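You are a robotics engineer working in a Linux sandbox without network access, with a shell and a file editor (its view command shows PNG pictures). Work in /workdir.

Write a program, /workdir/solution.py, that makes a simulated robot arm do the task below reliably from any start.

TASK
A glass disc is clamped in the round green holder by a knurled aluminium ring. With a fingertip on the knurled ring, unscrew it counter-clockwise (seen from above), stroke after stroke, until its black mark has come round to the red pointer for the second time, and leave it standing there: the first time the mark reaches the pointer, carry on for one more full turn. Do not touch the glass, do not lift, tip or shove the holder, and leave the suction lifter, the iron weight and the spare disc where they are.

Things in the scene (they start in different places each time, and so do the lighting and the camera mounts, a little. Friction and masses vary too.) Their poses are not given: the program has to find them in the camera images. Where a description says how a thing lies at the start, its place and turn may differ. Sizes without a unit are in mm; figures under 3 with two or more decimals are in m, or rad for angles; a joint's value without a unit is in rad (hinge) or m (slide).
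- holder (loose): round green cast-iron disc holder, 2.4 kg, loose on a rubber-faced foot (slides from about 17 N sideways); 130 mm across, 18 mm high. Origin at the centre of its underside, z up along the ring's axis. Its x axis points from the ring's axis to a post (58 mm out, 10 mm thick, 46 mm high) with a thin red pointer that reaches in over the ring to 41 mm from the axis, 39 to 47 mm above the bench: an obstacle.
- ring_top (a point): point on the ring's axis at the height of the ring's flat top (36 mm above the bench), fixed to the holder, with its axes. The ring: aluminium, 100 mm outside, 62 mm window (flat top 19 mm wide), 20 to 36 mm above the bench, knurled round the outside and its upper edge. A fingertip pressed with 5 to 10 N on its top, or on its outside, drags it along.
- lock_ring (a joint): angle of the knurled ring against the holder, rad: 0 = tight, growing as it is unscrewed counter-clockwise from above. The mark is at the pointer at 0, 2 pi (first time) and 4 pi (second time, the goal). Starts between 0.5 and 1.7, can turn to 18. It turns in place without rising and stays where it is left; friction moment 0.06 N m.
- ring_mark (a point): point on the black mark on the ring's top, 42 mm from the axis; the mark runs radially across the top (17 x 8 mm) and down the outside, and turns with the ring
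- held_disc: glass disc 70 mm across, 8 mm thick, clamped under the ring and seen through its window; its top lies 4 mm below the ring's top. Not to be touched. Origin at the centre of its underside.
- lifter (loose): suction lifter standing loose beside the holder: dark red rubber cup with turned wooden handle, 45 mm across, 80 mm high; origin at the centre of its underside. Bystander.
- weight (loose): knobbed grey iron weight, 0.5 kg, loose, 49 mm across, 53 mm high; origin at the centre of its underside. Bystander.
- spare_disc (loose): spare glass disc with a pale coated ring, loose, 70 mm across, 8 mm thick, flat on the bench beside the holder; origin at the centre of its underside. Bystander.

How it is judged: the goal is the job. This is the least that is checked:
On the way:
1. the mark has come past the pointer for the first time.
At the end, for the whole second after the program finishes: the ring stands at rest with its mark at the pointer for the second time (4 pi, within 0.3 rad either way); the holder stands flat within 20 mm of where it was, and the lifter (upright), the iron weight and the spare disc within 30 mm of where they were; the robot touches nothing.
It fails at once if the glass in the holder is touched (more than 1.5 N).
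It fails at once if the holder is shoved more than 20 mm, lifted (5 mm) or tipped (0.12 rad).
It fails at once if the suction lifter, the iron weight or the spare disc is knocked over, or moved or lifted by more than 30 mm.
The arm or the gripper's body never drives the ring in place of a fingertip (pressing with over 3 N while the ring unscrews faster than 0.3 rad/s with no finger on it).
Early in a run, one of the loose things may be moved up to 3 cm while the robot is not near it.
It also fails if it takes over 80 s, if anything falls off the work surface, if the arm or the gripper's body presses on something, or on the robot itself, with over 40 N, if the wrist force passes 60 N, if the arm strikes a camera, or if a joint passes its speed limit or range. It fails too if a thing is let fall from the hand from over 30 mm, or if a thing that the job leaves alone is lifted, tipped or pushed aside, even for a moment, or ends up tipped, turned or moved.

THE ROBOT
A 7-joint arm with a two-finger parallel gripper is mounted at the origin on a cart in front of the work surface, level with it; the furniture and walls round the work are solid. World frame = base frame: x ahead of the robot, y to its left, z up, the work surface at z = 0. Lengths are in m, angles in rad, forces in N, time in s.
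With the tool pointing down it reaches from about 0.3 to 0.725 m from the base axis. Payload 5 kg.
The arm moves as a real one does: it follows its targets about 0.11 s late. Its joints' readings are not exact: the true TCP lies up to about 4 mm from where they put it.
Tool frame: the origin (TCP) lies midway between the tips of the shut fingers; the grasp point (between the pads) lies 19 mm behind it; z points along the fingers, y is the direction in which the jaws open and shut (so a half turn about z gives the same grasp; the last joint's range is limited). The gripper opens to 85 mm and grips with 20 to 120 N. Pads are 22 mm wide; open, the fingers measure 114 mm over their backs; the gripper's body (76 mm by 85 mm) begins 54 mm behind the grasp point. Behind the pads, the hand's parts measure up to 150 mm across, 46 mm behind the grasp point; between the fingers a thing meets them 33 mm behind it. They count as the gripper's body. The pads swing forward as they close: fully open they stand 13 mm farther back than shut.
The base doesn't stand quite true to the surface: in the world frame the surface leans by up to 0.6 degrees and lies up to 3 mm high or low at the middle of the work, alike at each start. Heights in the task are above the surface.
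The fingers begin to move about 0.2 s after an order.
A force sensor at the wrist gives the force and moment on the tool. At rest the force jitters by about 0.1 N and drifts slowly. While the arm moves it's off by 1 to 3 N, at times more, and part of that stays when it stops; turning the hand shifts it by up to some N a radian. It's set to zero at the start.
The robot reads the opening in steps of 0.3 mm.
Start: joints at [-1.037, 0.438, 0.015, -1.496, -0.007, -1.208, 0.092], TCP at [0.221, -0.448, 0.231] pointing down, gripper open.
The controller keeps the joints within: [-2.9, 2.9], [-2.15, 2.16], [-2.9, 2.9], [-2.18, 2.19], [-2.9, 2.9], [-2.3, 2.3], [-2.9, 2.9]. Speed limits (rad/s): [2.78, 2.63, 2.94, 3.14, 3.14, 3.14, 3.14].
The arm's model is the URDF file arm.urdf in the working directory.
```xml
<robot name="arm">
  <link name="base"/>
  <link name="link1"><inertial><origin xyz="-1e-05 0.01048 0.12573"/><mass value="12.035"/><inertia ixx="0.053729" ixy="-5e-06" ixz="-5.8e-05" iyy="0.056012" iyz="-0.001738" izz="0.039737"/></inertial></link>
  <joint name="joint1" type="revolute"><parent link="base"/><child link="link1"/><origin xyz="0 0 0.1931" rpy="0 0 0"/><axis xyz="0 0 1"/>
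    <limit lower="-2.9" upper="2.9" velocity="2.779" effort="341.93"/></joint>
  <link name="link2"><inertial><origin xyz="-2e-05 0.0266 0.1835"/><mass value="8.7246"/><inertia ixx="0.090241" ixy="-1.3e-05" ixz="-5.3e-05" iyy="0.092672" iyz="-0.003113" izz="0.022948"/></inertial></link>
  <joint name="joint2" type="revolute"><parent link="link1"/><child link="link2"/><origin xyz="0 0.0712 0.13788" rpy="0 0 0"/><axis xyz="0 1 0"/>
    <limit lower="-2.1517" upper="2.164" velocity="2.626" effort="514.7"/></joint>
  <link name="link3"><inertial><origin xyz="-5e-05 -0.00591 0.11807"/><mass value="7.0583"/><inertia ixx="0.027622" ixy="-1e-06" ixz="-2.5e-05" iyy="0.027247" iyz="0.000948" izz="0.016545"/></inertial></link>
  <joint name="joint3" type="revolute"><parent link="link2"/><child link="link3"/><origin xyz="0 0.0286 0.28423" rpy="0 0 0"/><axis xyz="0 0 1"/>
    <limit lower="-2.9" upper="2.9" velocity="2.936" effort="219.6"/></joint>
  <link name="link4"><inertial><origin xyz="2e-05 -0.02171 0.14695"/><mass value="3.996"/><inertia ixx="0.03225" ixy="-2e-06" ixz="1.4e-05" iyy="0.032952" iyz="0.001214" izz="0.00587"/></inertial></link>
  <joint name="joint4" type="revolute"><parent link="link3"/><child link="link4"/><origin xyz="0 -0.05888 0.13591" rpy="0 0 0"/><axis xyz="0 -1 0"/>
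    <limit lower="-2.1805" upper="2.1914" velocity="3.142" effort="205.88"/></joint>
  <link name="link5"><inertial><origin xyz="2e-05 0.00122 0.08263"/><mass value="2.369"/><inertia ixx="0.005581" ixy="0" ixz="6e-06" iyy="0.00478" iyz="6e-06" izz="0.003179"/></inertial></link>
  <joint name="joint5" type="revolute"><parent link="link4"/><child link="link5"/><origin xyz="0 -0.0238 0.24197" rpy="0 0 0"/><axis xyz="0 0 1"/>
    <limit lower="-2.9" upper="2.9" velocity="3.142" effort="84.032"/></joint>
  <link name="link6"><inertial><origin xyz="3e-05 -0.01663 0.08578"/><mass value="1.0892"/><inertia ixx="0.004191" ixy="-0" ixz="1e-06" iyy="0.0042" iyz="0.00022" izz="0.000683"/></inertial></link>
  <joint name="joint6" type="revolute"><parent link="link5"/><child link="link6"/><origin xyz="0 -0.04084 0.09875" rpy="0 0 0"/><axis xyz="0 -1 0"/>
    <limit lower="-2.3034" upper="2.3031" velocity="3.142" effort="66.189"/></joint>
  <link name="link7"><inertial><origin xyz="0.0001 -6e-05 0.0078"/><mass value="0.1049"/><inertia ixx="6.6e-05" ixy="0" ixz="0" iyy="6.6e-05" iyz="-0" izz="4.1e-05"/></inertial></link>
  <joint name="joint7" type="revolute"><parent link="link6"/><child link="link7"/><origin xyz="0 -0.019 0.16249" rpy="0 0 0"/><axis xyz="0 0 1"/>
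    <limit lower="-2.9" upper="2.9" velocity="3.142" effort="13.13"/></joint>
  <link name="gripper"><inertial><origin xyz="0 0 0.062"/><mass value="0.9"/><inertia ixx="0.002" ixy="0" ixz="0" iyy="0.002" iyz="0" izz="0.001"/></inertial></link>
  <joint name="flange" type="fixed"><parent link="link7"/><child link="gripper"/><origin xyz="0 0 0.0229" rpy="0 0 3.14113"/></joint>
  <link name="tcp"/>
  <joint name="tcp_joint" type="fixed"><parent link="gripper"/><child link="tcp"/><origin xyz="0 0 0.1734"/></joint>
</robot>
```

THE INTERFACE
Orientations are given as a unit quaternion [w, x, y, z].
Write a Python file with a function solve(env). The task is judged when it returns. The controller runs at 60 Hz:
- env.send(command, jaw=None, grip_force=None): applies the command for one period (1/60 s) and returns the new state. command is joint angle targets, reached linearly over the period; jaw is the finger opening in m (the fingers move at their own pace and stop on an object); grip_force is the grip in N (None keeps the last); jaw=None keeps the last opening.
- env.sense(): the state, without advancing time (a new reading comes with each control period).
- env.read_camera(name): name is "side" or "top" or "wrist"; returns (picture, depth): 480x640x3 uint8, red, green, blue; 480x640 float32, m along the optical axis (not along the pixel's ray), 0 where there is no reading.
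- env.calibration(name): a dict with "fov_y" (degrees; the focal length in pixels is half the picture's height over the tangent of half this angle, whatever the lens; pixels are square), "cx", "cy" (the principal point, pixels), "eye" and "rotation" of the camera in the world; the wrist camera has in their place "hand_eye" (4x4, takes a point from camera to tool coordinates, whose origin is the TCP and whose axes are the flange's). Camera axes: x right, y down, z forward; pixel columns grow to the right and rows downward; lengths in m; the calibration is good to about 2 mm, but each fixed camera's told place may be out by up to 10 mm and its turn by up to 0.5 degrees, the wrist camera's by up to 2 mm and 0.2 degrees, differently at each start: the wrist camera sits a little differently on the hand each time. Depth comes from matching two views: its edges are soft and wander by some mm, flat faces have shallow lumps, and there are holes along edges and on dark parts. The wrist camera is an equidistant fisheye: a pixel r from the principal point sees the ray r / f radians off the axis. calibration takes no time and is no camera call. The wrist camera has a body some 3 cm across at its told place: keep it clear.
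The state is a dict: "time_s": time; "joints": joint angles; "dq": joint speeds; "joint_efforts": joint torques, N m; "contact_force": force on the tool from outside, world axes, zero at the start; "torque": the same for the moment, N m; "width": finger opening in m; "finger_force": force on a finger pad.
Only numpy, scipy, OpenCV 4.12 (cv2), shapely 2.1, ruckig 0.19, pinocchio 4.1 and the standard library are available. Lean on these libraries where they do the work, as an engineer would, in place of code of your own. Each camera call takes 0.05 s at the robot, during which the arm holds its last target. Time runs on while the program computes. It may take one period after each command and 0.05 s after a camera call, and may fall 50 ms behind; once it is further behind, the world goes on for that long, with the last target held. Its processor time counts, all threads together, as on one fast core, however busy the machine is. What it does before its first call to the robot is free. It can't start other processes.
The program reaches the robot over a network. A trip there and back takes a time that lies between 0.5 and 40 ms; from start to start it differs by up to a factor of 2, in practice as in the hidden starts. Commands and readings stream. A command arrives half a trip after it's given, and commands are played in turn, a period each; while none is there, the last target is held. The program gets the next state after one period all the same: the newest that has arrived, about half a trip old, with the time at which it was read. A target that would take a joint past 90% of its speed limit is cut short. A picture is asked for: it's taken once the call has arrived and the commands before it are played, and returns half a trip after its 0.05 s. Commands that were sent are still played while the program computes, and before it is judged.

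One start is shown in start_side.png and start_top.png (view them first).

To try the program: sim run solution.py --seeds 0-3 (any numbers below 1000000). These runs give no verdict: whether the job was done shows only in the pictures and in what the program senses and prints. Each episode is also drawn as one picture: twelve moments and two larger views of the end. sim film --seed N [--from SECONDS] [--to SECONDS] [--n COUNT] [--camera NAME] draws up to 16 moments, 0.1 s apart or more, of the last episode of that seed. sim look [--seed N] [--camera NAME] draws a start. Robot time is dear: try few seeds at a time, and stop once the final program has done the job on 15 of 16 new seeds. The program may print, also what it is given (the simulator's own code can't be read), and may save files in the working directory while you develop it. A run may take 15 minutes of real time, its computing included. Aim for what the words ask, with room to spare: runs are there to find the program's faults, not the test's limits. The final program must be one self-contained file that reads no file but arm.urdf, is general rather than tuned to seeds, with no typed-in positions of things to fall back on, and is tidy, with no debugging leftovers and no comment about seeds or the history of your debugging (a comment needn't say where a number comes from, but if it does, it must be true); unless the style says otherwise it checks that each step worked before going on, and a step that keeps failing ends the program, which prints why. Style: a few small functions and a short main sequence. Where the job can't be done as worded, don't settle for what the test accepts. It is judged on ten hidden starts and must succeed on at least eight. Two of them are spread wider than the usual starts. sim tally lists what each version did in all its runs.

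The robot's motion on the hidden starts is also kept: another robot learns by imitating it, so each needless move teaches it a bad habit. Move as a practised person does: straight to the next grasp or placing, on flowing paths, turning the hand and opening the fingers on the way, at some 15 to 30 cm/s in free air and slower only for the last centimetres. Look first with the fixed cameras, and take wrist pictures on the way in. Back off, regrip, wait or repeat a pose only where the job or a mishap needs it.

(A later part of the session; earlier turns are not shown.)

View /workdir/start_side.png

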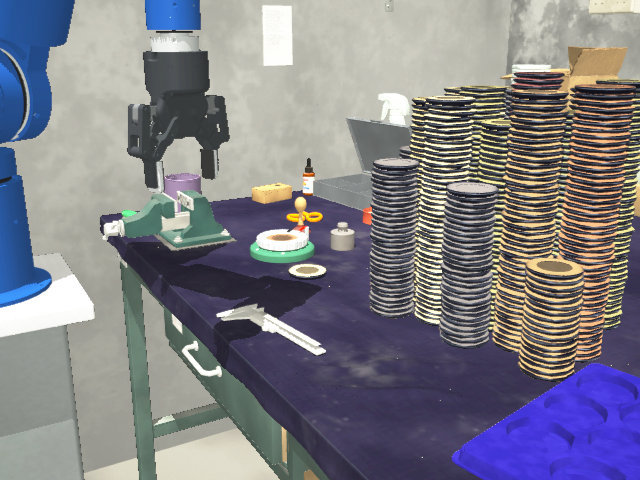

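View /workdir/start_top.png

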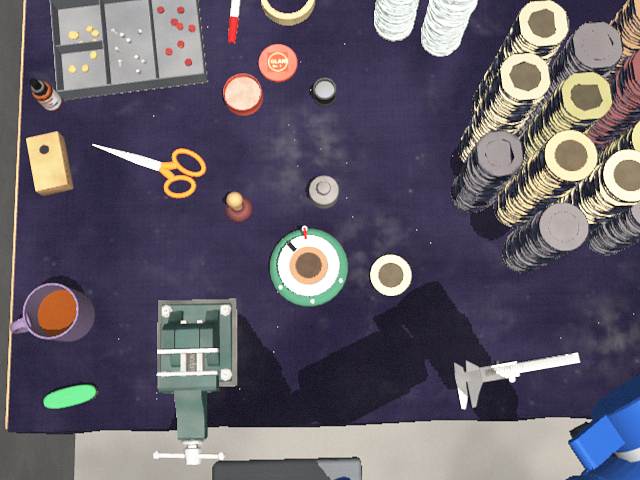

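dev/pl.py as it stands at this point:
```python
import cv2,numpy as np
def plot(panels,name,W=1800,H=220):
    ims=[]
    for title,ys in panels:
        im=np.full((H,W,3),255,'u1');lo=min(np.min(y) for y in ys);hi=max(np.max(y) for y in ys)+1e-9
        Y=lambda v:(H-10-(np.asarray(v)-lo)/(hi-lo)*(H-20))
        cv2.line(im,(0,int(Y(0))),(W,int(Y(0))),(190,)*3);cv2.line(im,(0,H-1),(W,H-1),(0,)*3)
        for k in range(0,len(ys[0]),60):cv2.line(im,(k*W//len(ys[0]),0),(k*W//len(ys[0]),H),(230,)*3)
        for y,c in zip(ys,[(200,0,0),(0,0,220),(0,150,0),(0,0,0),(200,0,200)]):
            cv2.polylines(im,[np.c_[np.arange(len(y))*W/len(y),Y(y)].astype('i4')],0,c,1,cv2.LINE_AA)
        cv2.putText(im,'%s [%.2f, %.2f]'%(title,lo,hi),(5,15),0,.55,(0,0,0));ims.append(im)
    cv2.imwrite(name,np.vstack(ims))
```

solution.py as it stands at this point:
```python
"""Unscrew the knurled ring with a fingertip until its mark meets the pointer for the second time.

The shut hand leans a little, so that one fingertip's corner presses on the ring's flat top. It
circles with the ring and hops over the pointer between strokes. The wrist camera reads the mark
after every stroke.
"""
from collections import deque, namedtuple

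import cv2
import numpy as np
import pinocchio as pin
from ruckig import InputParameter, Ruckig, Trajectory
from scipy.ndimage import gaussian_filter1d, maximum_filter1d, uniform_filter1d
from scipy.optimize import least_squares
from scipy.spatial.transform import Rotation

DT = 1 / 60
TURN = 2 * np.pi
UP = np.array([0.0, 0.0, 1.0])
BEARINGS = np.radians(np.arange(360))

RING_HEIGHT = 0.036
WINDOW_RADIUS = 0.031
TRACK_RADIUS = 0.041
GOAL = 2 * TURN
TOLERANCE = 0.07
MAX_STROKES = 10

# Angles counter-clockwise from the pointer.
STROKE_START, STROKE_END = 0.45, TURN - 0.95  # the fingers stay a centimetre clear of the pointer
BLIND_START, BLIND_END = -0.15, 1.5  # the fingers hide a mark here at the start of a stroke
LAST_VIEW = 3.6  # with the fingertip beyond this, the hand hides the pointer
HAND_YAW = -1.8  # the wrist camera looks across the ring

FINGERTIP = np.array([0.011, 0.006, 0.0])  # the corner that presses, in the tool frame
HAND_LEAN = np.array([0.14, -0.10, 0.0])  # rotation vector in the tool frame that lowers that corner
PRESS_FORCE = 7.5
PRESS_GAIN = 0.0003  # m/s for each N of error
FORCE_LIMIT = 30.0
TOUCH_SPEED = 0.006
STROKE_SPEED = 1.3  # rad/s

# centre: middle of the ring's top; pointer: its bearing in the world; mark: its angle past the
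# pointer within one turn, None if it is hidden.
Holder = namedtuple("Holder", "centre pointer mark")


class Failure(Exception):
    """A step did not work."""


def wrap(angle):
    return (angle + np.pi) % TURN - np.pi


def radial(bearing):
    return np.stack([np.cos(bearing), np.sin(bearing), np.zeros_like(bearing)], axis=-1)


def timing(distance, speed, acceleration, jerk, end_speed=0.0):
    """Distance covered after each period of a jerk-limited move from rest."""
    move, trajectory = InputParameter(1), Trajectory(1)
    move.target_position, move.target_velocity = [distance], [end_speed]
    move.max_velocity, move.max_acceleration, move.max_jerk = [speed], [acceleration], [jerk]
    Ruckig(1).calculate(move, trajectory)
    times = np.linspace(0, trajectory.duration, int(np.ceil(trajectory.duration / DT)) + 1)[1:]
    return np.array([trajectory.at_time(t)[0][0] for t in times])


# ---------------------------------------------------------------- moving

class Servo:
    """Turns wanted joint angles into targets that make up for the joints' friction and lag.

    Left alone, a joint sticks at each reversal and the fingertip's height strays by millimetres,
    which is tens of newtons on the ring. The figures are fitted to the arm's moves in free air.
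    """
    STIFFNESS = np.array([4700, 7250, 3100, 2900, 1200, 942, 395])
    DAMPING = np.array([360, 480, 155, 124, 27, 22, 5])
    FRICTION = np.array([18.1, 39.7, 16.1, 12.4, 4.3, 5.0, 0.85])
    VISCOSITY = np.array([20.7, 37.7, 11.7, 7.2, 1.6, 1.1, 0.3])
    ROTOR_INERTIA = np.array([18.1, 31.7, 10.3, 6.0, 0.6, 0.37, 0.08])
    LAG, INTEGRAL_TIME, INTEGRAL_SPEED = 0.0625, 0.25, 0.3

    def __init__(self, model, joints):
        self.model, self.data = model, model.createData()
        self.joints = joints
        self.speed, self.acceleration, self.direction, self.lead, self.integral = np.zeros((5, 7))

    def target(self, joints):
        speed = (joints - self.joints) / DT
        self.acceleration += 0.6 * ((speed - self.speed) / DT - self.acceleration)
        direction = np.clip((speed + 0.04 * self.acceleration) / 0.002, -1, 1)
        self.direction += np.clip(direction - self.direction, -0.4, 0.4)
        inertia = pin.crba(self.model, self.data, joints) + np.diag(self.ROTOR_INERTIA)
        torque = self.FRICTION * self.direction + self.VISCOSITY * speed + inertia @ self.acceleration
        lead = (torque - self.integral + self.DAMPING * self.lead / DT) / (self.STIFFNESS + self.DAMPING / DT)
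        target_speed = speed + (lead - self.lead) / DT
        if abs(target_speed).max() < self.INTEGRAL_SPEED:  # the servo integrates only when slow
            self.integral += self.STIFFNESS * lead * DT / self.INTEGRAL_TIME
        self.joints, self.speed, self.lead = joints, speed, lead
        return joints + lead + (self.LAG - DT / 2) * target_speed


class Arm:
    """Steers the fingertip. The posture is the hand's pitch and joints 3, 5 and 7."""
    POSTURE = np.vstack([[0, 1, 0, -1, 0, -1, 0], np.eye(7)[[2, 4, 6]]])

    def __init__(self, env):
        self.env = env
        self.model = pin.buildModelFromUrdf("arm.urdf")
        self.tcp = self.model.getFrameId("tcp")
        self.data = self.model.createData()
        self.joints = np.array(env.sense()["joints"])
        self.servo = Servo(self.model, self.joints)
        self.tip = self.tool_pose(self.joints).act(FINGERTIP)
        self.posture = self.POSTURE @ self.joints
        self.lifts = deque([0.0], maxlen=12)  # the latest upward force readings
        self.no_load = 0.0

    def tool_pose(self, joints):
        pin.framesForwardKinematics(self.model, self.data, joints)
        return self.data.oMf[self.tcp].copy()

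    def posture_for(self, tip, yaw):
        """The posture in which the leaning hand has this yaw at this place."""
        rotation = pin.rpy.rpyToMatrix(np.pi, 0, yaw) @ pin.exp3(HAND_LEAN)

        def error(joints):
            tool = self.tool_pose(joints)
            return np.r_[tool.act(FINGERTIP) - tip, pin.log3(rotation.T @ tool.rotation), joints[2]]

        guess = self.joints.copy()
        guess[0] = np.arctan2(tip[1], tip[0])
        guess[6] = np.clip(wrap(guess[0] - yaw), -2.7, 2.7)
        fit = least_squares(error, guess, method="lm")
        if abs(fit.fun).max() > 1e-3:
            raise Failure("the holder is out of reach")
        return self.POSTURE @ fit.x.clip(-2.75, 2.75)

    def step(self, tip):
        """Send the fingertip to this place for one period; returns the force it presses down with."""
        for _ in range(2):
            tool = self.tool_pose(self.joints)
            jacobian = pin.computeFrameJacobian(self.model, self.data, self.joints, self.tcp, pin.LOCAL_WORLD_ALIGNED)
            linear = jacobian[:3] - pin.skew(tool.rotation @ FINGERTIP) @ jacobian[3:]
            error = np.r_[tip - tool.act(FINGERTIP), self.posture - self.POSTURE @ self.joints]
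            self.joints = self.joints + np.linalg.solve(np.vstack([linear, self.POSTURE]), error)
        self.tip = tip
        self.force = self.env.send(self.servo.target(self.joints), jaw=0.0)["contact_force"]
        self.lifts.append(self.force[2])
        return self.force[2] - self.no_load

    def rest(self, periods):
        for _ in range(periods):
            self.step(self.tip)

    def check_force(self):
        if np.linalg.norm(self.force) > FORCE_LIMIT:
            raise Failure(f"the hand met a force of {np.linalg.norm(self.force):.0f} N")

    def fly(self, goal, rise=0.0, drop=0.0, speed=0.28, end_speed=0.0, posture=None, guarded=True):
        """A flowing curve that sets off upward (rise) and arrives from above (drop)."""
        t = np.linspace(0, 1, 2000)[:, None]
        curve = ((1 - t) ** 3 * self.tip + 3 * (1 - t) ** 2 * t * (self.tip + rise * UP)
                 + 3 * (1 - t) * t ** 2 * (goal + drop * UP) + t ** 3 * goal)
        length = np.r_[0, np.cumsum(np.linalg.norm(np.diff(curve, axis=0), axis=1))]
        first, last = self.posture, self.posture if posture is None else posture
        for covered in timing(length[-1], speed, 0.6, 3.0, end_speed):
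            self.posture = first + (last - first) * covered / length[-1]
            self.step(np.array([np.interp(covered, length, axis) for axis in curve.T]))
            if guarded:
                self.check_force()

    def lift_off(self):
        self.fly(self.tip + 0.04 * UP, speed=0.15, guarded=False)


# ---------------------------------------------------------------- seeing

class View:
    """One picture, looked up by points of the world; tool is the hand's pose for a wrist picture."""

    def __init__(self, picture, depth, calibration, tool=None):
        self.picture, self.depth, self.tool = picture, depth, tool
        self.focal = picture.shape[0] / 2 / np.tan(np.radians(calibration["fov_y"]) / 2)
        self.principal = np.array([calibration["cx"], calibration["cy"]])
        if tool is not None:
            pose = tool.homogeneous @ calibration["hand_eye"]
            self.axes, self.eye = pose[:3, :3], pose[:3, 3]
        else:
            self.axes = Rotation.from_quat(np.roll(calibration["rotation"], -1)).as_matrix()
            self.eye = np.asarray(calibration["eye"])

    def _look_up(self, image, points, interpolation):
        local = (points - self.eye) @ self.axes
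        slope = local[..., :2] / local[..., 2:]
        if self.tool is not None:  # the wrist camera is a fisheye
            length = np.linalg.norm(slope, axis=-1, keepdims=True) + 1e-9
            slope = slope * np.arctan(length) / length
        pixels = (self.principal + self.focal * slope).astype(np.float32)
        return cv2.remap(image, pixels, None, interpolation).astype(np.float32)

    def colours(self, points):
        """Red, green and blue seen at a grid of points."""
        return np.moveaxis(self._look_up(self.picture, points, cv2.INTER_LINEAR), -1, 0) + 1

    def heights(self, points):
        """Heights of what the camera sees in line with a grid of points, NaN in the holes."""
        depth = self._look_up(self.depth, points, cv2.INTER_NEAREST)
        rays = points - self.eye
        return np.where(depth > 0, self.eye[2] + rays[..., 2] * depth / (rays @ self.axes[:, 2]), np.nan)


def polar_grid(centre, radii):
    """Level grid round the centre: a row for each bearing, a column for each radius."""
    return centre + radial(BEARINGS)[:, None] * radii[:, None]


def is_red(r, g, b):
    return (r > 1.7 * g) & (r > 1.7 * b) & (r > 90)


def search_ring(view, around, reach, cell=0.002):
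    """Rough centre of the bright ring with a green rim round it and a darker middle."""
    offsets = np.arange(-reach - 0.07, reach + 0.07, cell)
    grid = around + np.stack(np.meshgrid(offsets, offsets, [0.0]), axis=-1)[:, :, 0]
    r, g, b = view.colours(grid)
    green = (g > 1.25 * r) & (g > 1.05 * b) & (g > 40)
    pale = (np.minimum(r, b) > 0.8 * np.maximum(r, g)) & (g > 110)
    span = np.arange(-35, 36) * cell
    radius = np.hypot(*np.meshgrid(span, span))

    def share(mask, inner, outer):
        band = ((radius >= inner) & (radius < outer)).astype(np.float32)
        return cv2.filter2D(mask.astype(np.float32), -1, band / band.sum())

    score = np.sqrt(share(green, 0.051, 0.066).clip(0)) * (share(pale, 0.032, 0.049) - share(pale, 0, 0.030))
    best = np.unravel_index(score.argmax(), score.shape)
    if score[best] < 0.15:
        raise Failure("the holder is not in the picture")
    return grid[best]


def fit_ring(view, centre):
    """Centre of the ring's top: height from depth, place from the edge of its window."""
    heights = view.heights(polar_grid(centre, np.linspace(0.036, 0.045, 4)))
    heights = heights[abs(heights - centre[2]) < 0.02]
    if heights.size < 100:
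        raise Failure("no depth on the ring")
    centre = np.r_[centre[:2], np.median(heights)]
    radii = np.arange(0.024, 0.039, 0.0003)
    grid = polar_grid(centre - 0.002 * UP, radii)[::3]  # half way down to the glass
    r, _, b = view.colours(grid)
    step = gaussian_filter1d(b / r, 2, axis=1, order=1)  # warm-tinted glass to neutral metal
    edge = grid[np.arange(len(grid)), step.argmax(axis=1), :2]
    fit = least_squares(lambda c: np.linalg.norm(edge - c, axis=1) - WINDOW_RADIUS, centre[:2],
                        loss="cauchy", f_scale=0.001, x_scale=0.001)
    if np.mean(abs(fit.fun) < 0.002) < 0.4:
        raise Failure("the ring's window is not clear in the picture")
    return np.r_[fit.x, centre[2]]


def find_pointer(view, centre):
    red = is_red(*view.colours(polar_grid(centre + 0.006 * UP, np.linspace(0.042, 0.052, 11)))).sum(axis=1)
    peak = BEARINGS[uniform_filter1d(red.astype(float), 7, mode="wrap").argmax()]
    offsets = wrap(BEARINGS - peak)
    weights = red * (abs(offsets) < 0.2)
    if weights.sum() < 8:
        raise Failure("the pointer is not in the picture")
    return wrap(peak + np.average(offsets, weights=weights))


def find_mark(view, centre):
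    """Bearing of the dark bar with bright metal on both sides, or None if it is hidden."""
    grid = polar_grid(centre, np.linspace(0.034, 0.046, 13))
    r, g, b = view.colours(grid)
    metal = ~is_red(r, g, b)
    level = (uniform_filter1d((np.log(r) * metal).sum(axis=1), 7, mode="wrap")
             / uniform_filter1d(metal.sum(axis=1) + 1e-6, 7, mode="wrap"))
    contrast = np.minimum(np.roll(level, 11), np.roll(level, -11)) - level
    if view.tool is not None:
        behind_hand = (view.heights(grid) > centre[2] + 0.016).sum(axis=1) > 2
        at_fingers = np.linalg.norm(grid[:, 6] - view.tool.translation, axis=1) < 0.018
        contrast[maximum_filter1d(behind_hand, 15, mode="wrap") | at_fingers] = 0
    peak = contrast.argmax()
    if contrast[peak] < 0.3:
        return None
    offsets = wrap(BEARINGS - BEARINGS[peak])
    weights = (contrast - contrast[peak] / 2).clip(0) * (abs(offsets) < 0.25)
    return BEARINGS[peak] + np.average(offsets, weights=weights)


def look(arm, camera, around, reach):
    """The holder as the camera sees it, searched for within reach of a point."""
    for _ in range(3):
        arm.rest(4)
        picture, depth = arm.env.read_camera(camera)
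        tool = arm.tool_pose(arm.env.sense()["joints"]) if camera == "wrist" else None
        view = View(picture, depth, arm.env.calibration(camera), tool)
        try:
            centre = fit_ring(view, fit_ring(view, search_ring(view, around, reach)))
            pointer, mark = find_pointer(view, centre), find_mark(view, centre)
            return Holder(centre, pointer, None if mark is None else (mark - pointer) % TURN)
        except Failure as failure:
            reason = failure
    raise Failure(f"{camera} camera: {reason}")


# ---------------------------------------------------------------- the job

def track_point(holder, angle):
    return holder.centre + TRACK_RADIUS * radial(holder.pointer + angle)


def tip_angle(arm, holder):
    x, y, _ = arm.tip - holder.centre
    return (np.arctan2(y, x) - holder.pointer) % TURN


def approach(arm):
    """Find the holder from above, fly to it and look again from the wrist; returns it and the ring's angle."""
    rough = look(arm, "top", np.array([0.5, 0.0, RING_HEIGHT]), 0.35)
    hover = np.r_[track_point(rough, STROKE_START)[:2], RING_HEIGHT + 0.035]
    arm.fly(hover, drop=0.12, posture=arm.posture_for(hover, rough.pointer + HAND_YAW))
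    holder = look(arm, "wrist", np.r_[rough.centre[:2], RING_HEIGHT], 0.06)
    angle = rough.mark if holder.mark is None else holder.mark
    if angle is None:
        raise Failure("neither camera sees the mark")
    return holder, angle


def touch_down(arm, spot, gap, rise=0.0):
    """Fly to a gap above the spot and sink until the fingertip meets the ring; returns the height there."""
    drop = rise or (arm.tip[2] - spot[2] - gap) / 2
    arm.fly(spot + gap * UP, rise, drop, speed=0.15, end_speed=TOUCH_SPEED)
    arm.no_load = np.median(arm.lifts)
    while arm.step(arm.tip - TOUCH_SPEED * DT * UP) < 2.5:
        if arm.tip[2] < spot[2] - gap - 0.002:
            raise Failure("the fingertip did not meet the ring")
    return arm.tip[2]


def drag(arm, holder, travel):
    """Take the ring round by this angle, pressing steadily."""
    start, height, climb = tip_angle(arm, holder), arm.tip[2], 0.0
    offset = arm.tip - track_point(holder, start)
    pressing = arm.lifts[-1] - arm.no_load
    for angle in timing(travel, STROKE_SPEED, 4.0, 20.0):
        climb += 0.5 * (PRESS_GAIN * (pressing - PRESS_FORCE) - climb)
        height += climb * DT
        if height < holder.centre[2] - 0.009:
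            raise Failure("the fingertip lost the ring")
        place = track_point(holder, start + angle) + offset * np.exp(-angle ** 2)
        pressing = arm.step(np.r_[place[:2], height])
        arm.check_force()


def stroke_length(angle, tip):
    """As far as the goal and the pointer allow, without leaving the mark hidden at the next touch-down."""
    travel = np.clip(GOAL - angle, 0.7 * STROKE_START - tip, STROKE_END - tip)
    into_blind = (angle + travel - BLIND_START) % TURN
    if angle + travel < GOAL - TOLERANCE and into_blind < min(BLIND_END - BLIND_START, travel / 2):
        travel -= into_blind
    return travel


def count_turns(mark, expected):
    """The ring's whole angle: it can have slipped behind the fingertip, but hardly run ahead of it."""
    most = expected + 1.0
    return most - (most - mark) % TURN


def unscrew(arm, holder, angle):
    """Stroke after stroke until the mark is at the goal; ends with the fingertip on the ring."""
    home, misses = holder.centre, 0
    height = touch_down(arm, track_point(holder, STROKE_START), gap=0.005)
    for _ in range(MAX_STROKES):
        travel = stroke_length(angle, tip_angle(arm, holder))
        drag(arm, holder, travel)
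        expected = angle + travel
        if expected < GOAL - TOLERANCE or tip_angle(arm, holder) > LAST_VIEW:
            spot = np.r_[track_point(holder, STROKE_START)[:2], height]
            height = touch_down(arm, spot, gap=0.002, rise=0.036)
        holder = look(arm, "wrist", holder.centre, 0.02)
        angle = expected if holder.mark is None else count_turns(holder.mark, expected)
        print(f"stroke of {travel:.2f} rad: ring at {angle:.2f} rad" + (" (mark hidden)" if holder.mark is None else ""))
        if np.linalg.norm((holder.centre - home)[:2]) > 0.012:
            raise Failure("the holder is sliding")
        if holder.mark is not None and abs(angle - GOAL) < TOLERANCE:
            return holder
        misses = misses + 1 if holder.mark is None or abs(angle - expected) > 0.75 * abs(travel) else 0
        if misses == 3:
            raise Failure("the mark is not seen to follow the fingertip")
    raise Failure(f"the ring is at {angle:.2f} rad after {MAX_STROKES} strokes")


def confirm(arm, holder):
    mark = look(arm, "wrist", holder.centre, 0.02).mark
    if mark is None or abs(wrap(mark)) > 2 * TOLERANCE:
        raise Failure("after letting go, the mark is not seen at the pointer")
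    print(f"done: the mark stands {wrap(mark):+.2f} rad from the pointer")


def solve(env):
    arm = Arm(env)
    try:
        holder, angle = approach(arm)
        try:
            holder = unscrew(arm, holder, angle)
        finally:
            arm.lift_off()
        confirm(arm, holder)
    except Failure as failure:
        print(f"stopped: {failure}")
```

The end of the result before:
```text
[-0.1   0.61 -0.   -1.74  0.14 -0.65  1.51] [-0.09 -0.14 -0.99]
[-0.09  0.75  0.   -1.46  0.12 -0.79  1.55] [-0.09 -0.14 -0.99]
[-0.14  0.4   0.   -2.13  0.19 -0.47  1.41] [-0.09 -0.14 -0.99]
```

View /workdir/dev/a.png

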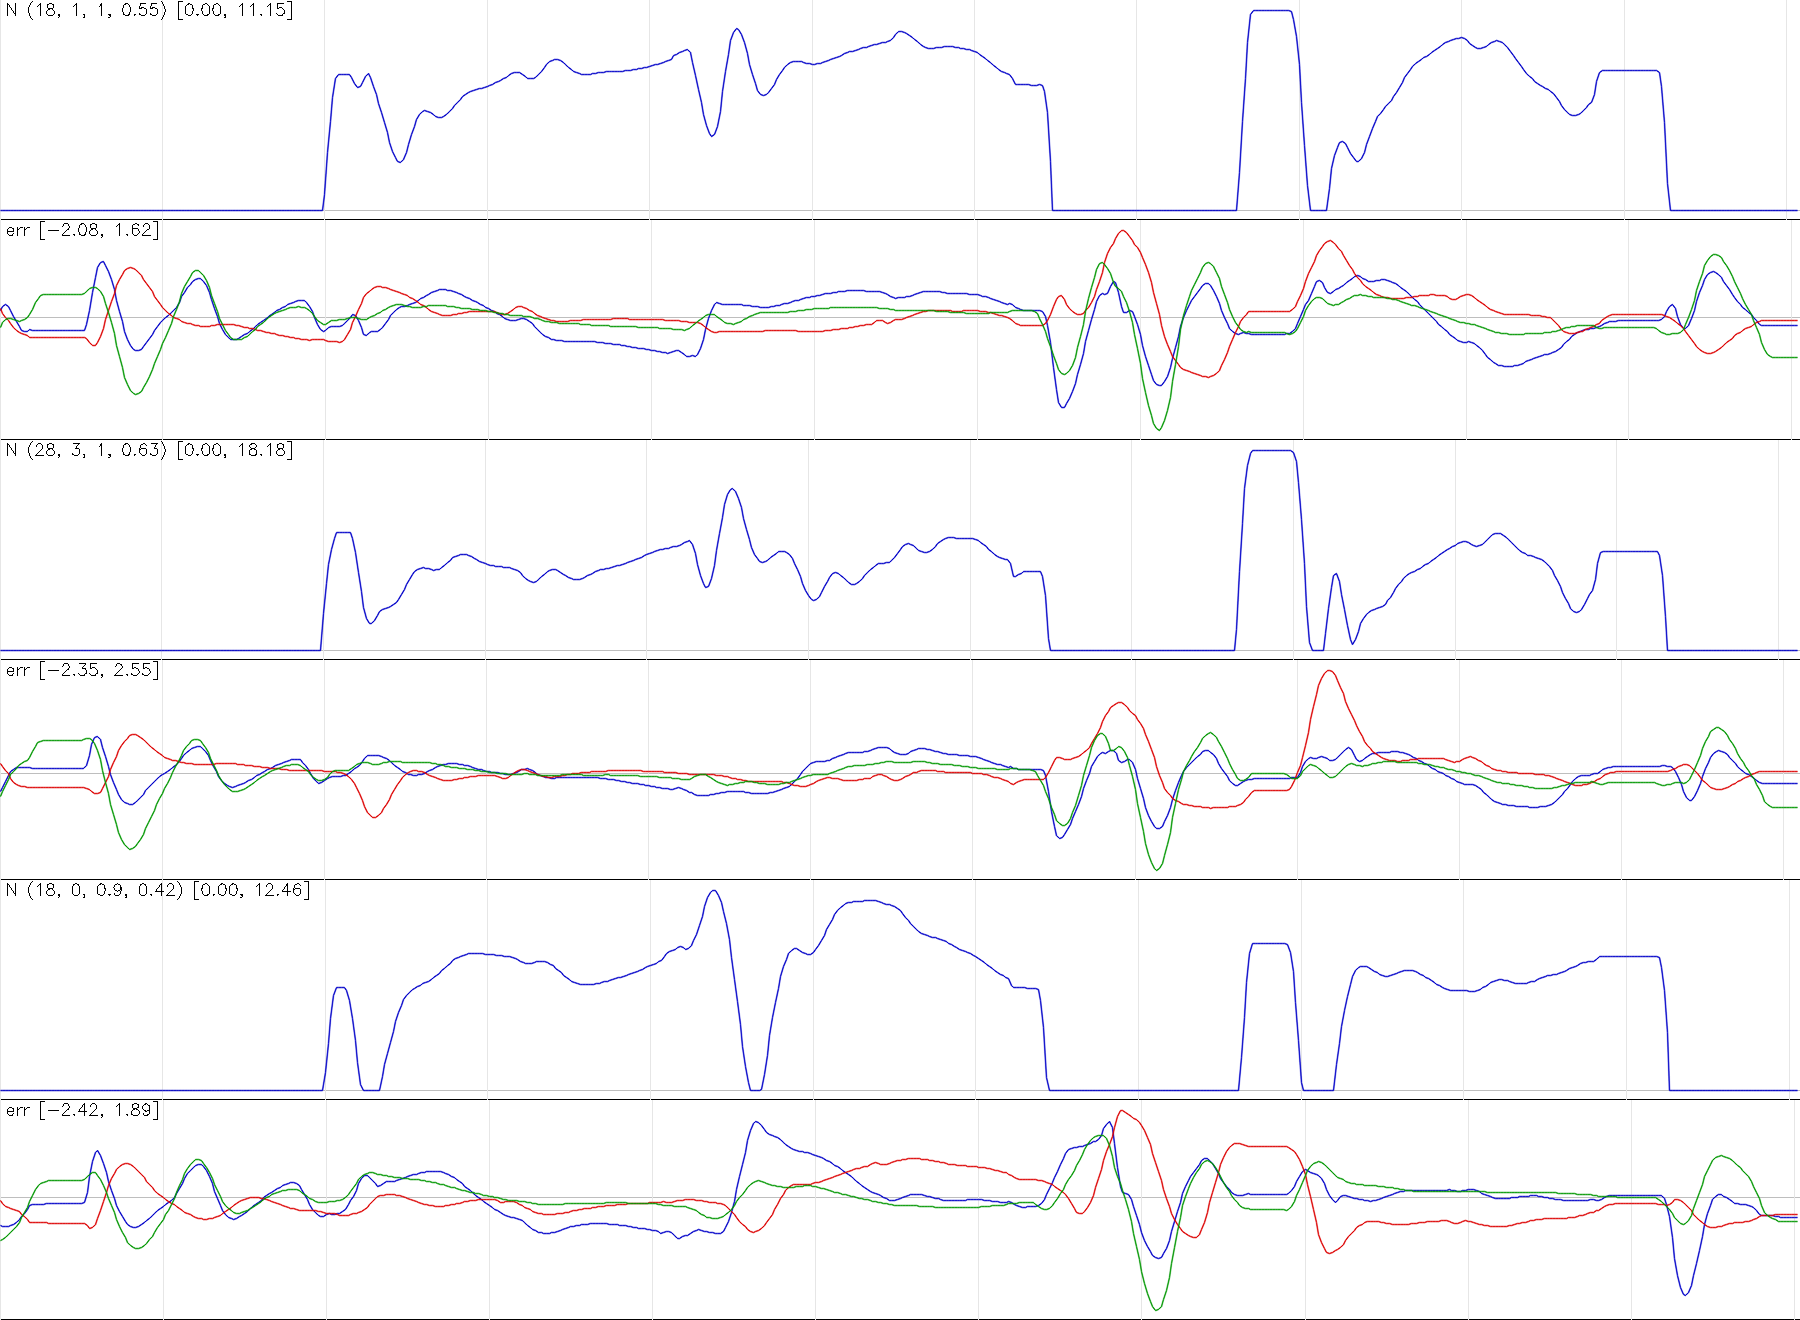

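```bash
cd /workdir; python3 - <<'E'
s=open('solution.py').read()
s=s.replace('''FINGERTIP = np.array([0.011, 0.006, 0.0])  # the corner that presses, in the tool frame
HAND_LEAN = np.array([0.14, -0.10, 0.0])  # rotation vector in the tool frame that lowers that corner
''','''# The corner that presses and the rotation vector that lowers it, both in the tool frame.
Grip = namedtuple("Grip", "corner lean")
LEAN_IN = Grip(np.array([0.011, 0.006, 0.0]), np.array([0.14, -0.10, 0.0]))
LEAN_OUT = Grip(np.array([0.011, -0.006, 0.0]), np.array([-0.14, -0.10, 0.0]))
MID_REACH = 0.53  # the hand leans so as to bring the wrist nearer to this distance from the base

''').replace("Grip","Stance")
s=s.replace("        self.tip = self.tool_pose(self.joints).act(FINGERTIP)\n","        self.take_stance(LEAN_IN)\n")
s=s.replace("    def posture_for(","""    def take_stance(self, stance):
        self.corner, self.lean = stance
        self.tip = self.tool_pose(self.joints).act(self.corner)

    def posture_for(""").replace("FINGERTIP","self.corner").replace("HAND_LEAN","self.lean")
s=s.replace("    arm.fly(hover,","    arm.take_stance(LEAN_IN if np.linalg.norm(rough.centre[:2]) > MID_REACH else LEAN_OUT)\n    arm.fly(hover,")
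open('solution.py','w').write(s)
E
cat > dev/wrap.py <<'E'

_solve=solve
def solve(env):
    import pickle,time
    class W:
        log=[];pics=[]
        def send(s,c,**k):st=env.send(c,**k);s.log.append((c,st));return st
        def sense(s):return env.sense()
        def calibration(s,n):return env.calibration(n)
        def read_camera(s,n):r=env.read_camera(n);s.pics.append((n,r,env.calibration(n),env.sense()));return r
    w=W()
    try:_solve(w)
    finally:
        n='dev/r_%d.pkl'%(time.time()*1000);print(n);pickle.dump((w.log,w.pics),open('/workdir/'+n,'wb'))
E
cat > dev/show.py <<'E'
import pickle,glob,sys,numpy as np,cv2
from pl import plot
P=[];I=[]
for f in sorted(glob.glob('dev/r_*'))[-int(sys.argv[1]):]:
    log,pics=pickle.load(open(f,'rb'));F=np.array([l[1]['contact_force'] for l in log]);P.append((f,list(F.T)))
    c=F[:,2][F[:,2]>2.5];print(f,np.percentile(c,[5,50,95,100]).round(1),np.hypot(*F.T[:2]).max().round(1))
    w=[cv2.resize(p[1][0][:,:,::-1],(400,300),interpolation=3) for p in pics if p[0]=='wrist'];w=(w+[w[0]*0]*5)[:5];I.append(np.hstack(w))
plot(P,'dev/a.png',H=200);cv2.imwrite('dev/b.png',np.vstack(I))
E
cat solution.py dev/wrap.py > dev/logged.py; sim run dev/logged.py --seeds 0-2; python3 dev/show.py 3
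```

View /workdir/dev/a.png

View /workdir/dev/b.png

```text
seed 0: ran (7.47 s, 0.06 s of it while the program computed)
  peaks (forces smoothed over 0.04 s; joint_speed as a share of its limit): {'wrist_N': 35.21, 'joint_speed': 0.28}
  printed:
    stopped: the hand met a force of 31 N
    dev/r_1799214290767.pkl
seed 1: ran (7.52 s, 0.06 s of it while the program computed)
  peaks (forces smoothed over 0.04 s; joint_speed as a share of its limit): {'wrist_N': 34.68, 'joint_speed': 0.23}
  printed:
    stopped: the hand met a force of 30 N
    dev/r_1799214290749.pkl
seed 2: ran (7.38 s, 0.06 s of it while the program computed)
  peaks (forces smoothed over 0.04 s; joint_speed as a share of its limit): {'wrist_N': 38.38, 'joint_speed': 0.28}
  printed:
    stopped: the hand met a force of 32 N
    dev/r_1799214290663.pkl
seed 0 drawn, picture: /workdir/pics/film_16_0.png
seed 1 drawn, picture: /workdir/pics/film_16_1.png
seed 2 drawn, picture: /workdir/pics/film_16_2.png
3 run
dev/r_1799214290663.pkl [ 5.4 15.3 38.9 39. ] 3.6
dev/r_1799214290749.pkl [ 3.3 20.8 35.2 35.6] 6.5
dev/r_1799214290767.pkl [ 4.6 18.7 35.2 35.3] 7.1
```

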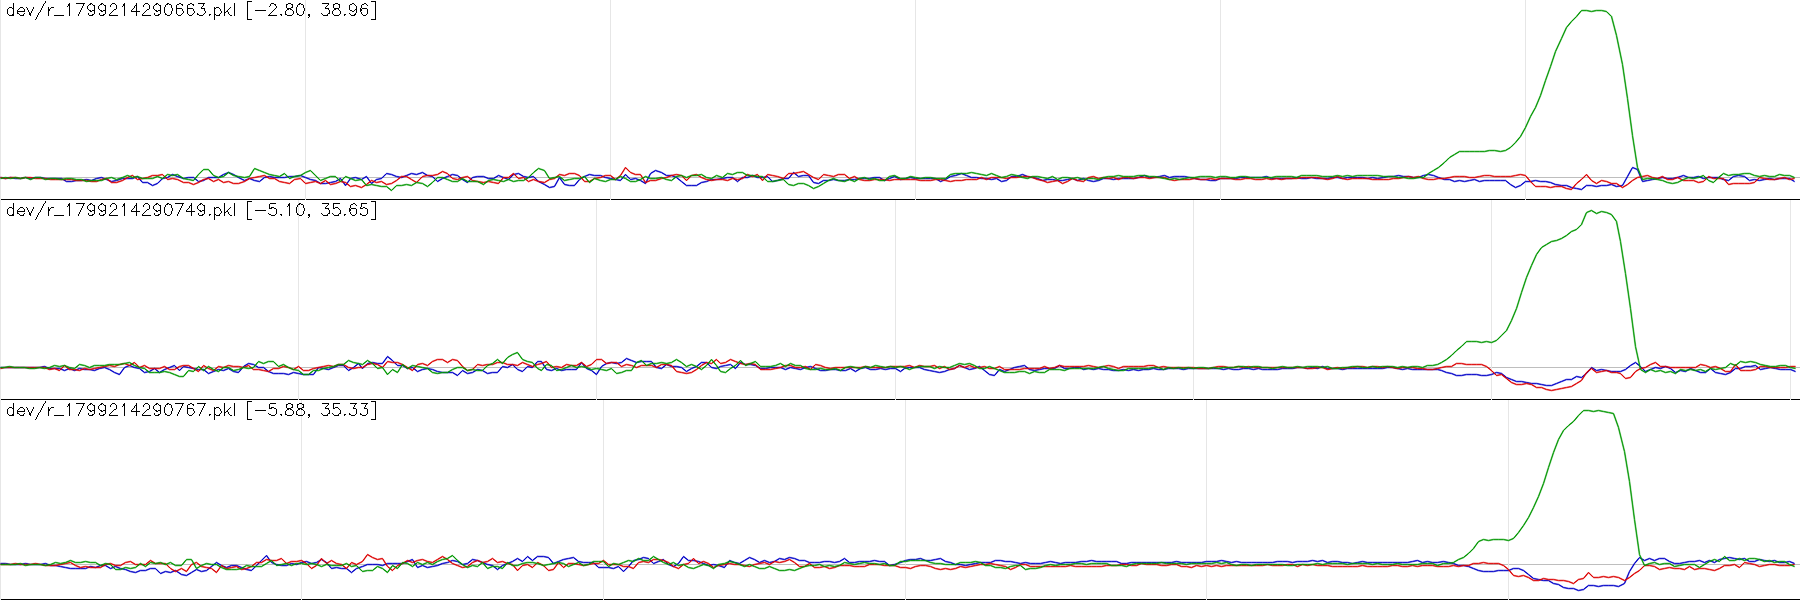

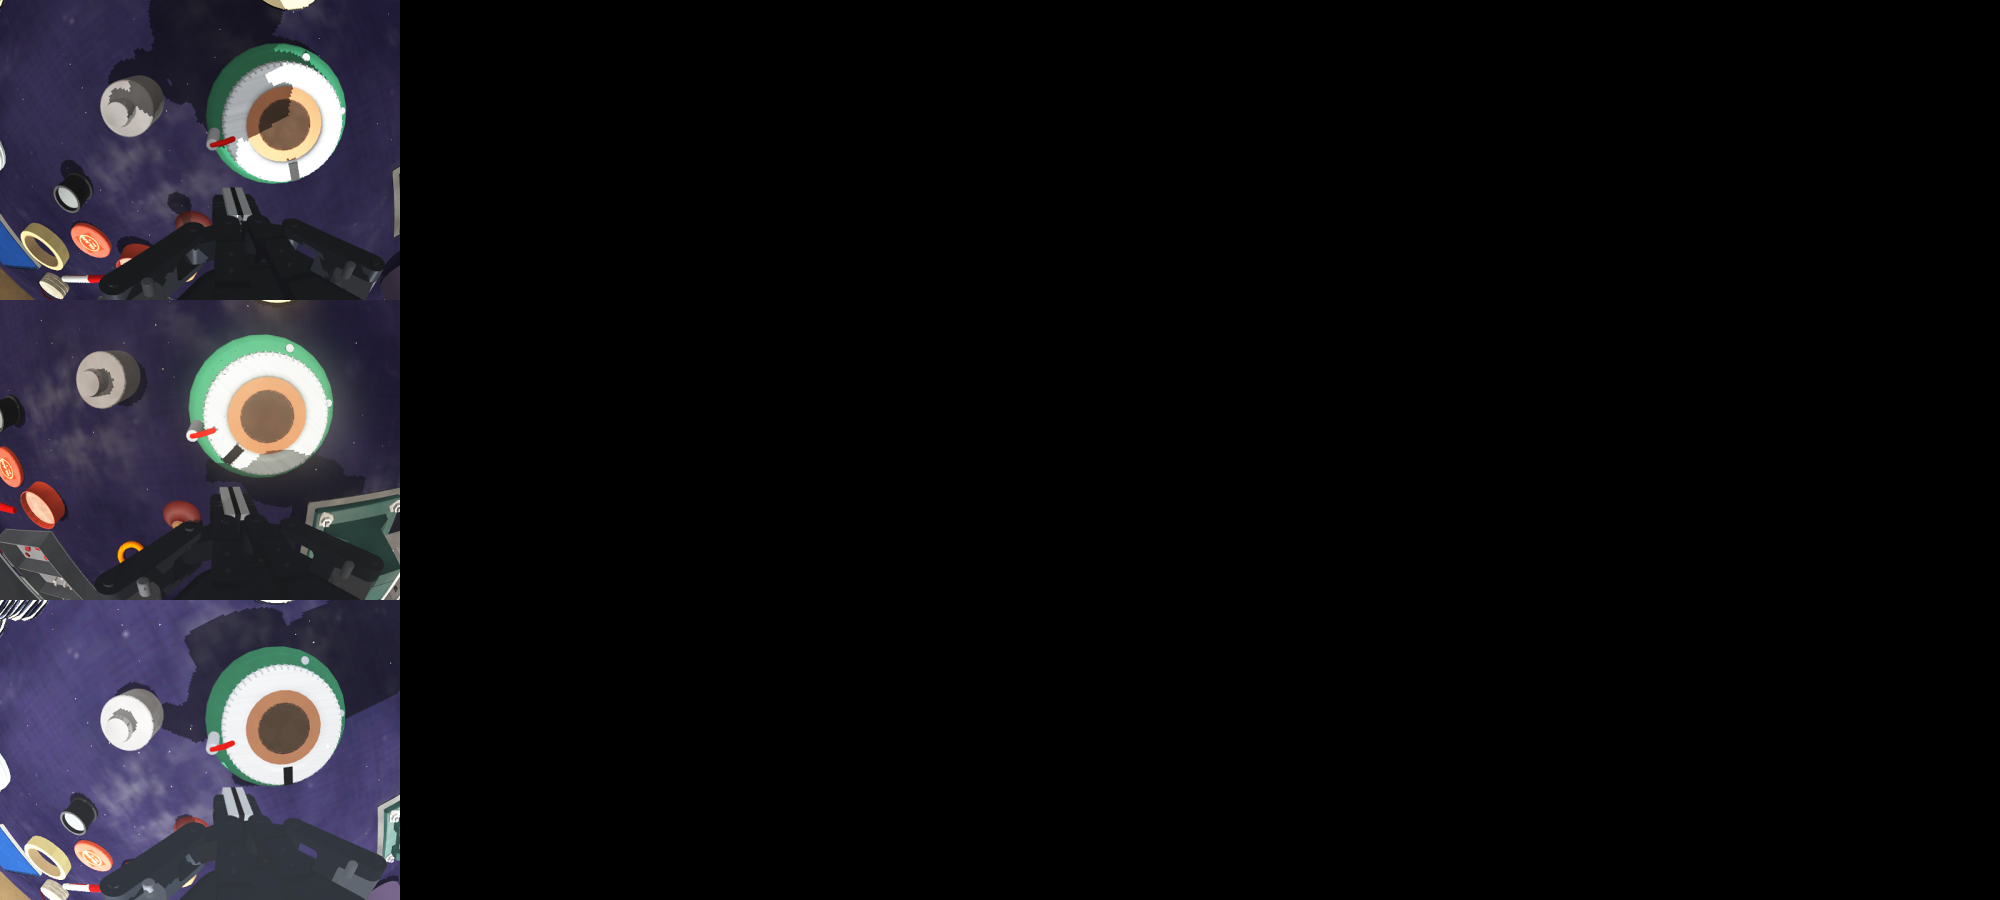

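```bash
cd /workdir; cat > dev/d.py <<'E'
import sys;sys.path.insert(0,'.')
from solution import *
import pickle,glob
np.set_printoptions(suppress=True,linewidth=200,precision=2)
M=pin.buildModelFromUrdf('arm.urdf');Dt=M.createData();F=M.getFrameId('tcp')
def fk(q):
    pin.framesForwardKinematics(M,Dt,q);return Dt.oMf[F].copy()
log,_=pickle.load(open(sorted(glob.glob('dev/r_*'))[-1],'rb'))
k=[i for i,l in enumerate(log) if l[1]['contact_force'][2]>2.5][0];q0=log[k][1]['joints']
for c,s in log[k-20:k+42]:
    print(s['time_s'],((c-q0)*1e3)[[1,3,5]],((s['joints']-q0)*1e3)[[1,2,3,4,5]],(s['joint_efforts']-pin.computeGeneralizedGravity(M,Dt,s['joints']))[[1,3,5]],(fk(s['joints']).translation-fk(q0).translation)*1e3,s['contact_force'])
E
python3 dev/d.py
```

```text
4.7417 [-2.06  0.19 -2.54] [-2.98  0.    0.    0.01 -3.78] [ 39.52 -11.9    5.02] [-0.46  0.11  1.68] [ 0.38 -0.45  0.17]
4.7583 [-1.91  0.15 -2.34] [-2.82  0.01 -0.01  0.02 -3.57] [ 39.45 -12.03   5.07] [-0.44  0.12  1.59] [ 0.41 -0.45  0.01]
4.775 [-1.76  0.1  -2.15] [-2.67  0.01 -0.01  0.01 -3.38] [ 39.52 -12.14   4.99] [-0.41  0.11  1.5 ] [ 0.32 -0.59  0.2 ]
4.7917 [-1.61  0.06 -1.95] [-2.52  0.01 -0.01  0.01 -3.16] [ 39.53 -12.2    4.98] [-0.38  0.11  1.42] [ 0.37 -0.48  0.07]
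4.8083 [-1.46  0.01 -1.75] [-2.37  0.   -0.02  0.01 -2.96] [ 39.57 -12.25   4.98] [-0.36  0.1   1.33] [ 0.32 -0.57  0.06]
4.825 [-1.31 -0.03 -1.55] [-2.21  0.01 -0.01  0.01 -2.76] [ 39.55 -12.31   5.  ] [-0.33  0.09  1.25] [ 0.4 -0.3 -0.1]
4.8417 [-1.15 -0.08 -1.36] [-2.07  0.   -0.01  0.01 -2.56] [ 39.63 -12.42   4.99] [-0.3   0.09  1.17] [ 0.46 -0.24  0.24]
4.8583 [-1.   -0.12 -1.16] [-1.92  0.   -0.    0.02 -2.37] [ 39.67 -12.53   5.  ] [-0.28  0.08  1.08] [ 0.48 -0.48 -0.02]
4.875 [-0.85 -0.17 -0.96] [-1.78  0.01 -0.01  0.01 -2.17] [ 39.61 -12.59   5.03] [-0.25  0.08  1.  ] [ 0.47 -0.55  0.04]
4.8917 [-0.7  -0.21 -0.77] [-1.62  0.   -0.01  0.01 -1.96] [ 39.66 -12.72   4.98] [-0.23  0.06  0.92] [ 0.58 -0.35  0.06]
4.9083 [-0.55 -0.26 -0.57] [-1.47 -0.   -0.    0.01 -1.78] [ 39.66 -12.87   4.99] [-0.2   0.05  0.84] [ 0.77 -0.41  0.02]
4.925 [-0.39 -0.3  -0.37] [-1.32  0.01 -0.01  0.01 -1.58] [ 39.71 -12.95   5.  ] [-0.17  0.05  0.75] [ 0.5  -0.35  0.09]
4.9417 [-0.24 -0.35 -0.17] [-1.16  0.   -0.01  0.02 -1.37] [ 39.67 -13.1    4.99] [-0.15  0.05  0.66] [ 0.68 -0.24  0.27]
4.9583 [-0.09 -0.39  0.02] [-1.02  0.01 -0.    0.01 -1.18] [ 39.66 -13.26   5.01] [-0.12  0.05  0.58] [ 0.46 -0.24  0.14]
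4.975 [ 0.06 -0.43  0.22] [-0.88  0.01 -0.01  0.01 -0.98] [ 39.69 -13.44   5.03] [-0.1   0.03  0.5 ] [ 0.46 -0.49 -0.18]
4.9917 [ 0.21 -0.48  0.42] [-0.71  0.01 -0.01  0.01 -0.78] [ 39.68 -13.6    5.02] [-0.07  0.03  0.41] [ 0.7  -0.49  0.17]
5.0083 [ 0.37 -0.52  0.61] [-0.57 -0.   -0.01  0.01 -0.6 ] [ 39.69 -13.76   5.01] [-0.05  0.02  0.33] [ 0.47 -0.45  0.17]
5.025 [ 0.52 -0.57  0.81] [-0.42  0.01 -0.02  0.01 -0.43] [ 39.73 -13.94   5.01] [-0.03  0.02  0.24] [ 0.13 -0.22  0.44]
5.0417 [ 0.67 -0.61  1.01] [-0.27  0.   -0.    0.01 -0.28] [ 39.81 -14.11   5.08] [-0.02  0.01  0.16] [-0.21 -0.5   1.01]
5.0583 [ 0.82 -0.66  1.2 ] [-0.14  0.   -0.01  0.01 -0.14] [ 39.92 -14.36   5.2 ] [-0.01  0.01  0.08] [-0.28 -0.21  1.6 ]
5.075 [ 0.97 -0.7   1.4 ] [0. 0. 0. 0. 0.] [ 40.17 -14.58   5.29] [0. 0. 0.] [-0.51 -0.2   2.59]
5.0917 [-2.6   1.79 -3.17] [ 0.14 -0.01  0.    0.    0.12] [ 40.49 -14.73   5.36] [ 0.   -0.   -0.08] [-0.95  0.21  3.71]
5.1083 [-3.76  3.4  -5.87] [ 0.25 -0.01  0.01  0.01  0.24] [ 37.03 -14.21   5.2 ] [ 0.02 -0.   -0.14] [-1.45  0.14  5.12]
5.125 [-5.48  0.91 -5.88] [ 0.34 -0.    0.01  0.01  0.26] [ 26.35 -11.46   4.38] [-0.    0.01 -0.2 ] [-1.7   0.32  5.68]
5.1417 [-7.35 -1.43 -0.82] [ 0.32 -0.    0.02  0.01  0.25] [14.96 -9.27  3.19] [ 0.01 -0.   -0.18] [-1.57  0.28  5.41]
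5.1583 [-9.22 -1.64  3.12] [ 0.3  -0.    0.02  0.01  0.25] [  1.38 -10.45   2.45] [ 0.01  0.   -0.17] [-1.54  0.24  5.68]
5.175 [-9.23 -1.89  3.99] [ 0.32 -0.01  0.01  0.    0.25] [-12.92 -13.03   2.93] [ 0.   -0.01 -0.19] [-1.48  0.17  5.77]
5.1917 [-9.17 -2.18  3.4 ] [ 0.32 -0.03  0.02 -0.    0.24] [-25.09 -14.92   4.  ] [ 0.    0.01 -0.18] [-1.42 -0.26  5.71]
5.2083 [-9.06 -2.54  3.11] [ 0.32 -0.03  0.02 -0.02  0.25] [-31.02 -16.2    5.01] [ 0.02  0.08 -0.18] [-1.5  -1.22  5.54]
5.225 [-8.92 -2.97  3.03] [ 0.32 -0.05 -0.07 -0.04  0.27] [-33.33 -16.11   5.62] [-0.01  0.19 -0.2 ] [-1.02 -2.63  5.99]
5.2417 [-8.81 -3.48  3.07] [ 0.3  -0.06 -0.27 -0.05  0.27] [-33.69 -15.92   6.1 ] [-0.09  0.35 -0.26] [-0.93 -2.88  7.21]
5.2583 [-8.76 -4.08  3.21] [ 0.3  -0.05 -0.54 -0.05  0.38] [-32.94 -15.76   6.  ] [-0.17  0.55 -0.34] [-1.38 -2.46  8.93]
5.275 [-8.78 -4.77  3.42] [ 0.28 -0.06 -0.89 -0.07  0.89] [-31.91 -15.6    5.39] [-0.16  0.74 -0.41] [-2.43 -3.11 10.65]
5.2917 [-8.84 -5.57  3.7 ] [ 0.26 -0.09 -1.29 -0.09  1.41] [-30.98 -15.54   5.32] [-0.16  0.92 -0.49] [-3.26 -3.61 13.09]
5.3083 [-8.97 -6.45  4.02] [ 0.24 -0.09 -1.7  -0.09  1.75] [-30.43 -15.73   5.41] [-0.24  1.17 -0.59] [-3.45 -3.65 15.46]
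5.325 [-9.15 -7.41  4.38] [ 0.21 -0.1  -2.14 -0.09  2.05] [-30.35 -16.32   5.42] [-0.33  1.41 -0.69] [-3.61 -3.2  18.47]
5.3417 [-9.43 -8.47  4.77] [ 0.2  -0.12 -2.57 -0.1   2.38] [-30.82 -17.18   5.35] [-0.42  1.67 -0.81] [-3.77 -3.44 22.13]
5.3583 [-9.82 -9.64  5.18] [ 0.17 -0.12 -3.02 -0.12  2.73] [-31.76 -18.18   5.21] [-0.49  1.95 -0.91] [-4.27 -3.5  25.56]
5.375 [-10.29 -10.94   5.63] [ 0.14 -0.14 -3.48 -0.14  3.09] [-32.34 -19.3    5.18] [-0.58  2.24 -1.02] [-4.71 -3.64 28.56]
5.3917 [-10.83 -12.37   6.14] [ 0.06 -0.14 -3.99 -0.15  3.45] [-31.65 -20.39   5.15] [-0.67  2.57 -1.1 ] [-5.25 -3.79 30.59]
5.4083 [0.15 0.04 0.55] [-0.13 -0.16 -4.57 -0.16  3.78] [-31.   -21.36   5.22] [-0.77  2.91 -1.15] [-5.57 -3.98 31.73]
5.425 [-0.88 -1.74 -2.34] [-0.38 -0.16 -5.24 -0.16  4.12] [-18.18 -18.36   4.97] [-0.9   3.29 -1.19] [-5.5  -4.5  32.75]
5.4417 [-0.46 -1.34 -5.  ] [-0.59 -0.13 -5.76 -0.14  4.23] [12.46 -9.58  4.22] [-1.05  3.66 -1.22] [-5.88 -3.54 34.15]
5.4583 [-3.21 -0.13 -7.51] [-0.57 -0.11 -5.87 -0.15  4.24] [25.29 -7.84  2.84] [-1.09  3.77 -1.27] [-5.69 -3.27 35.33]
5.475 [-5.96  1.37 -9.94] [-0.56 -0.14 -5.85 -0.11  4.26] [31.11 -4.36  1.19] [-1.09  3.69 -1.27] [-4.78 -1.76 35.24]
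5.4917 [-8.77  0.91 -8.62] [-0.59 -0.14 -5.86 -0.14  4.24] [22.97 -0.82 -0.7 ] [-1.09  3.7  -1.25] [-4.96 -3.12 35.1 ]
5.5083 [-9.96  0.58 -8.15] [-0.57 -0.12 -5.86 -0.14  4.25] [ 7.41  2.5  -2.49] [-1.09  3.73 -1.26] [-5.04 -2.95 35.21]
5.525 [-11.3    0.37  -8.36] [-0.59 -0.14 -5.85 -0.13  4.25] [-10.18   4.05  -3.59] [-1.08  3.7  -1.25] [-4.91 -2.7  35.04]
5.5417 [-12.81   0.27  -9.12] [-0.58 -0.14 -5.86 -0.14  4.25] [-24.23   4.74  -4.36] [-1.09  3.7  -1.26] [-4.94 -2.99 34.87]
5.5583 [-14.53   0.28 -10.38] [-0.6  -0.13 -5.86 -0.13  4.24] [-33.87   5.06  -5.07] [-1.09  3.71 -1.25] [-4.77 -2.89 34.51]
5.575 [-16.49   0.42 -12.12] [-0.75 -0.13 -5.9  -0.13  4.24] [-40.81   5.18  -5.81] [-1.07  3.7  -1.17] [-5.06 -3.03 31.28]
5.5917 [-18.68   0.69 -14.32] [-1.03 -0.12 -5.94 -0.13  4.02] [-46.4    5.38  -5.77] [-1.09  3.71 -1.01] [-4.48 -3.6  25.93]
5.6083 [-20.87   1.03 -16.84] [-1.48 -0.09 -5.97 -0.1   3.29] [-51.77   5.7   -5.71] [-1.22  3.77 -0.78] [-1.61 -3.01 18.93]
5.625 [-22.91   1.39 -19.55] [-2.09 -0.04 -6.02 -0.05  2.35] [-56.82   6.2   -5.86] [-1.39  3.86 -0.46] [ 0.15 -2.05 10.2 ]
5.6417 [-24.92   1.81 -22.46] [-2.89 -0.   -6.09 -0.01  1.21] [-61.36   6.9   -6.07] [-1.59  3.94 -0.05] [ 1.48 -1.31  2.28]
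5.6583 [-26.94   2.31 -25.53] [-3.87  0.01 -6.14  0.01 -0.34] [-64.61   7.76  -5.93] [-1.88  4.01  0.46] [ 0.97 -0.16 -0.31]
5.675 [-29.     2.87 -28.75] [-5.07  0.01 -6.13  0.01 -2.32] [-65.99   8.77  -5.59] [-2.22  4.08  1.11] [ 1.3  -0.37  0.15]
5.6917 [-31.08   3.51 -32.08] [-6.44  0.01 -6.14  0.01 -4.59] [-68.51  10.67  -5.74] [-2.63  4.16  1.85] [ 0.89 -0.45  0.44]
5.7083 [-33.19   4.21 -35.49] [-8.    0.01 -6.14  0.02 -7.23] [-72.    13.41  -5.88] [-3.1   4.26  2.69] [ 1.24 -1.19  0.06]
5.725 [-35.31   4.96 -38.96] [ -9.8    0.01  -6.14   0.02 -10.31] [-73.84  16.32  -5.75] [-3.67  4.37  3.66] [ 1.33 -1.03  0.16]
5.7417 [-37.42   5.75 -42.46] [-11.8   -0.    -6.03   0.01 -13.76] [-73.98  17.87  -5.55] [-4.25  4.48  4.77] [ 0.68 -0.75  0.11]
5.7583 [-39.52   6.58 -45.94] [-14.04   0.01  -5.71   0.02 -17.47] [-73.    18.79  -5.31] [-4.73  4.6   6.08] [ 0.26 -0.93 -0.42]
```

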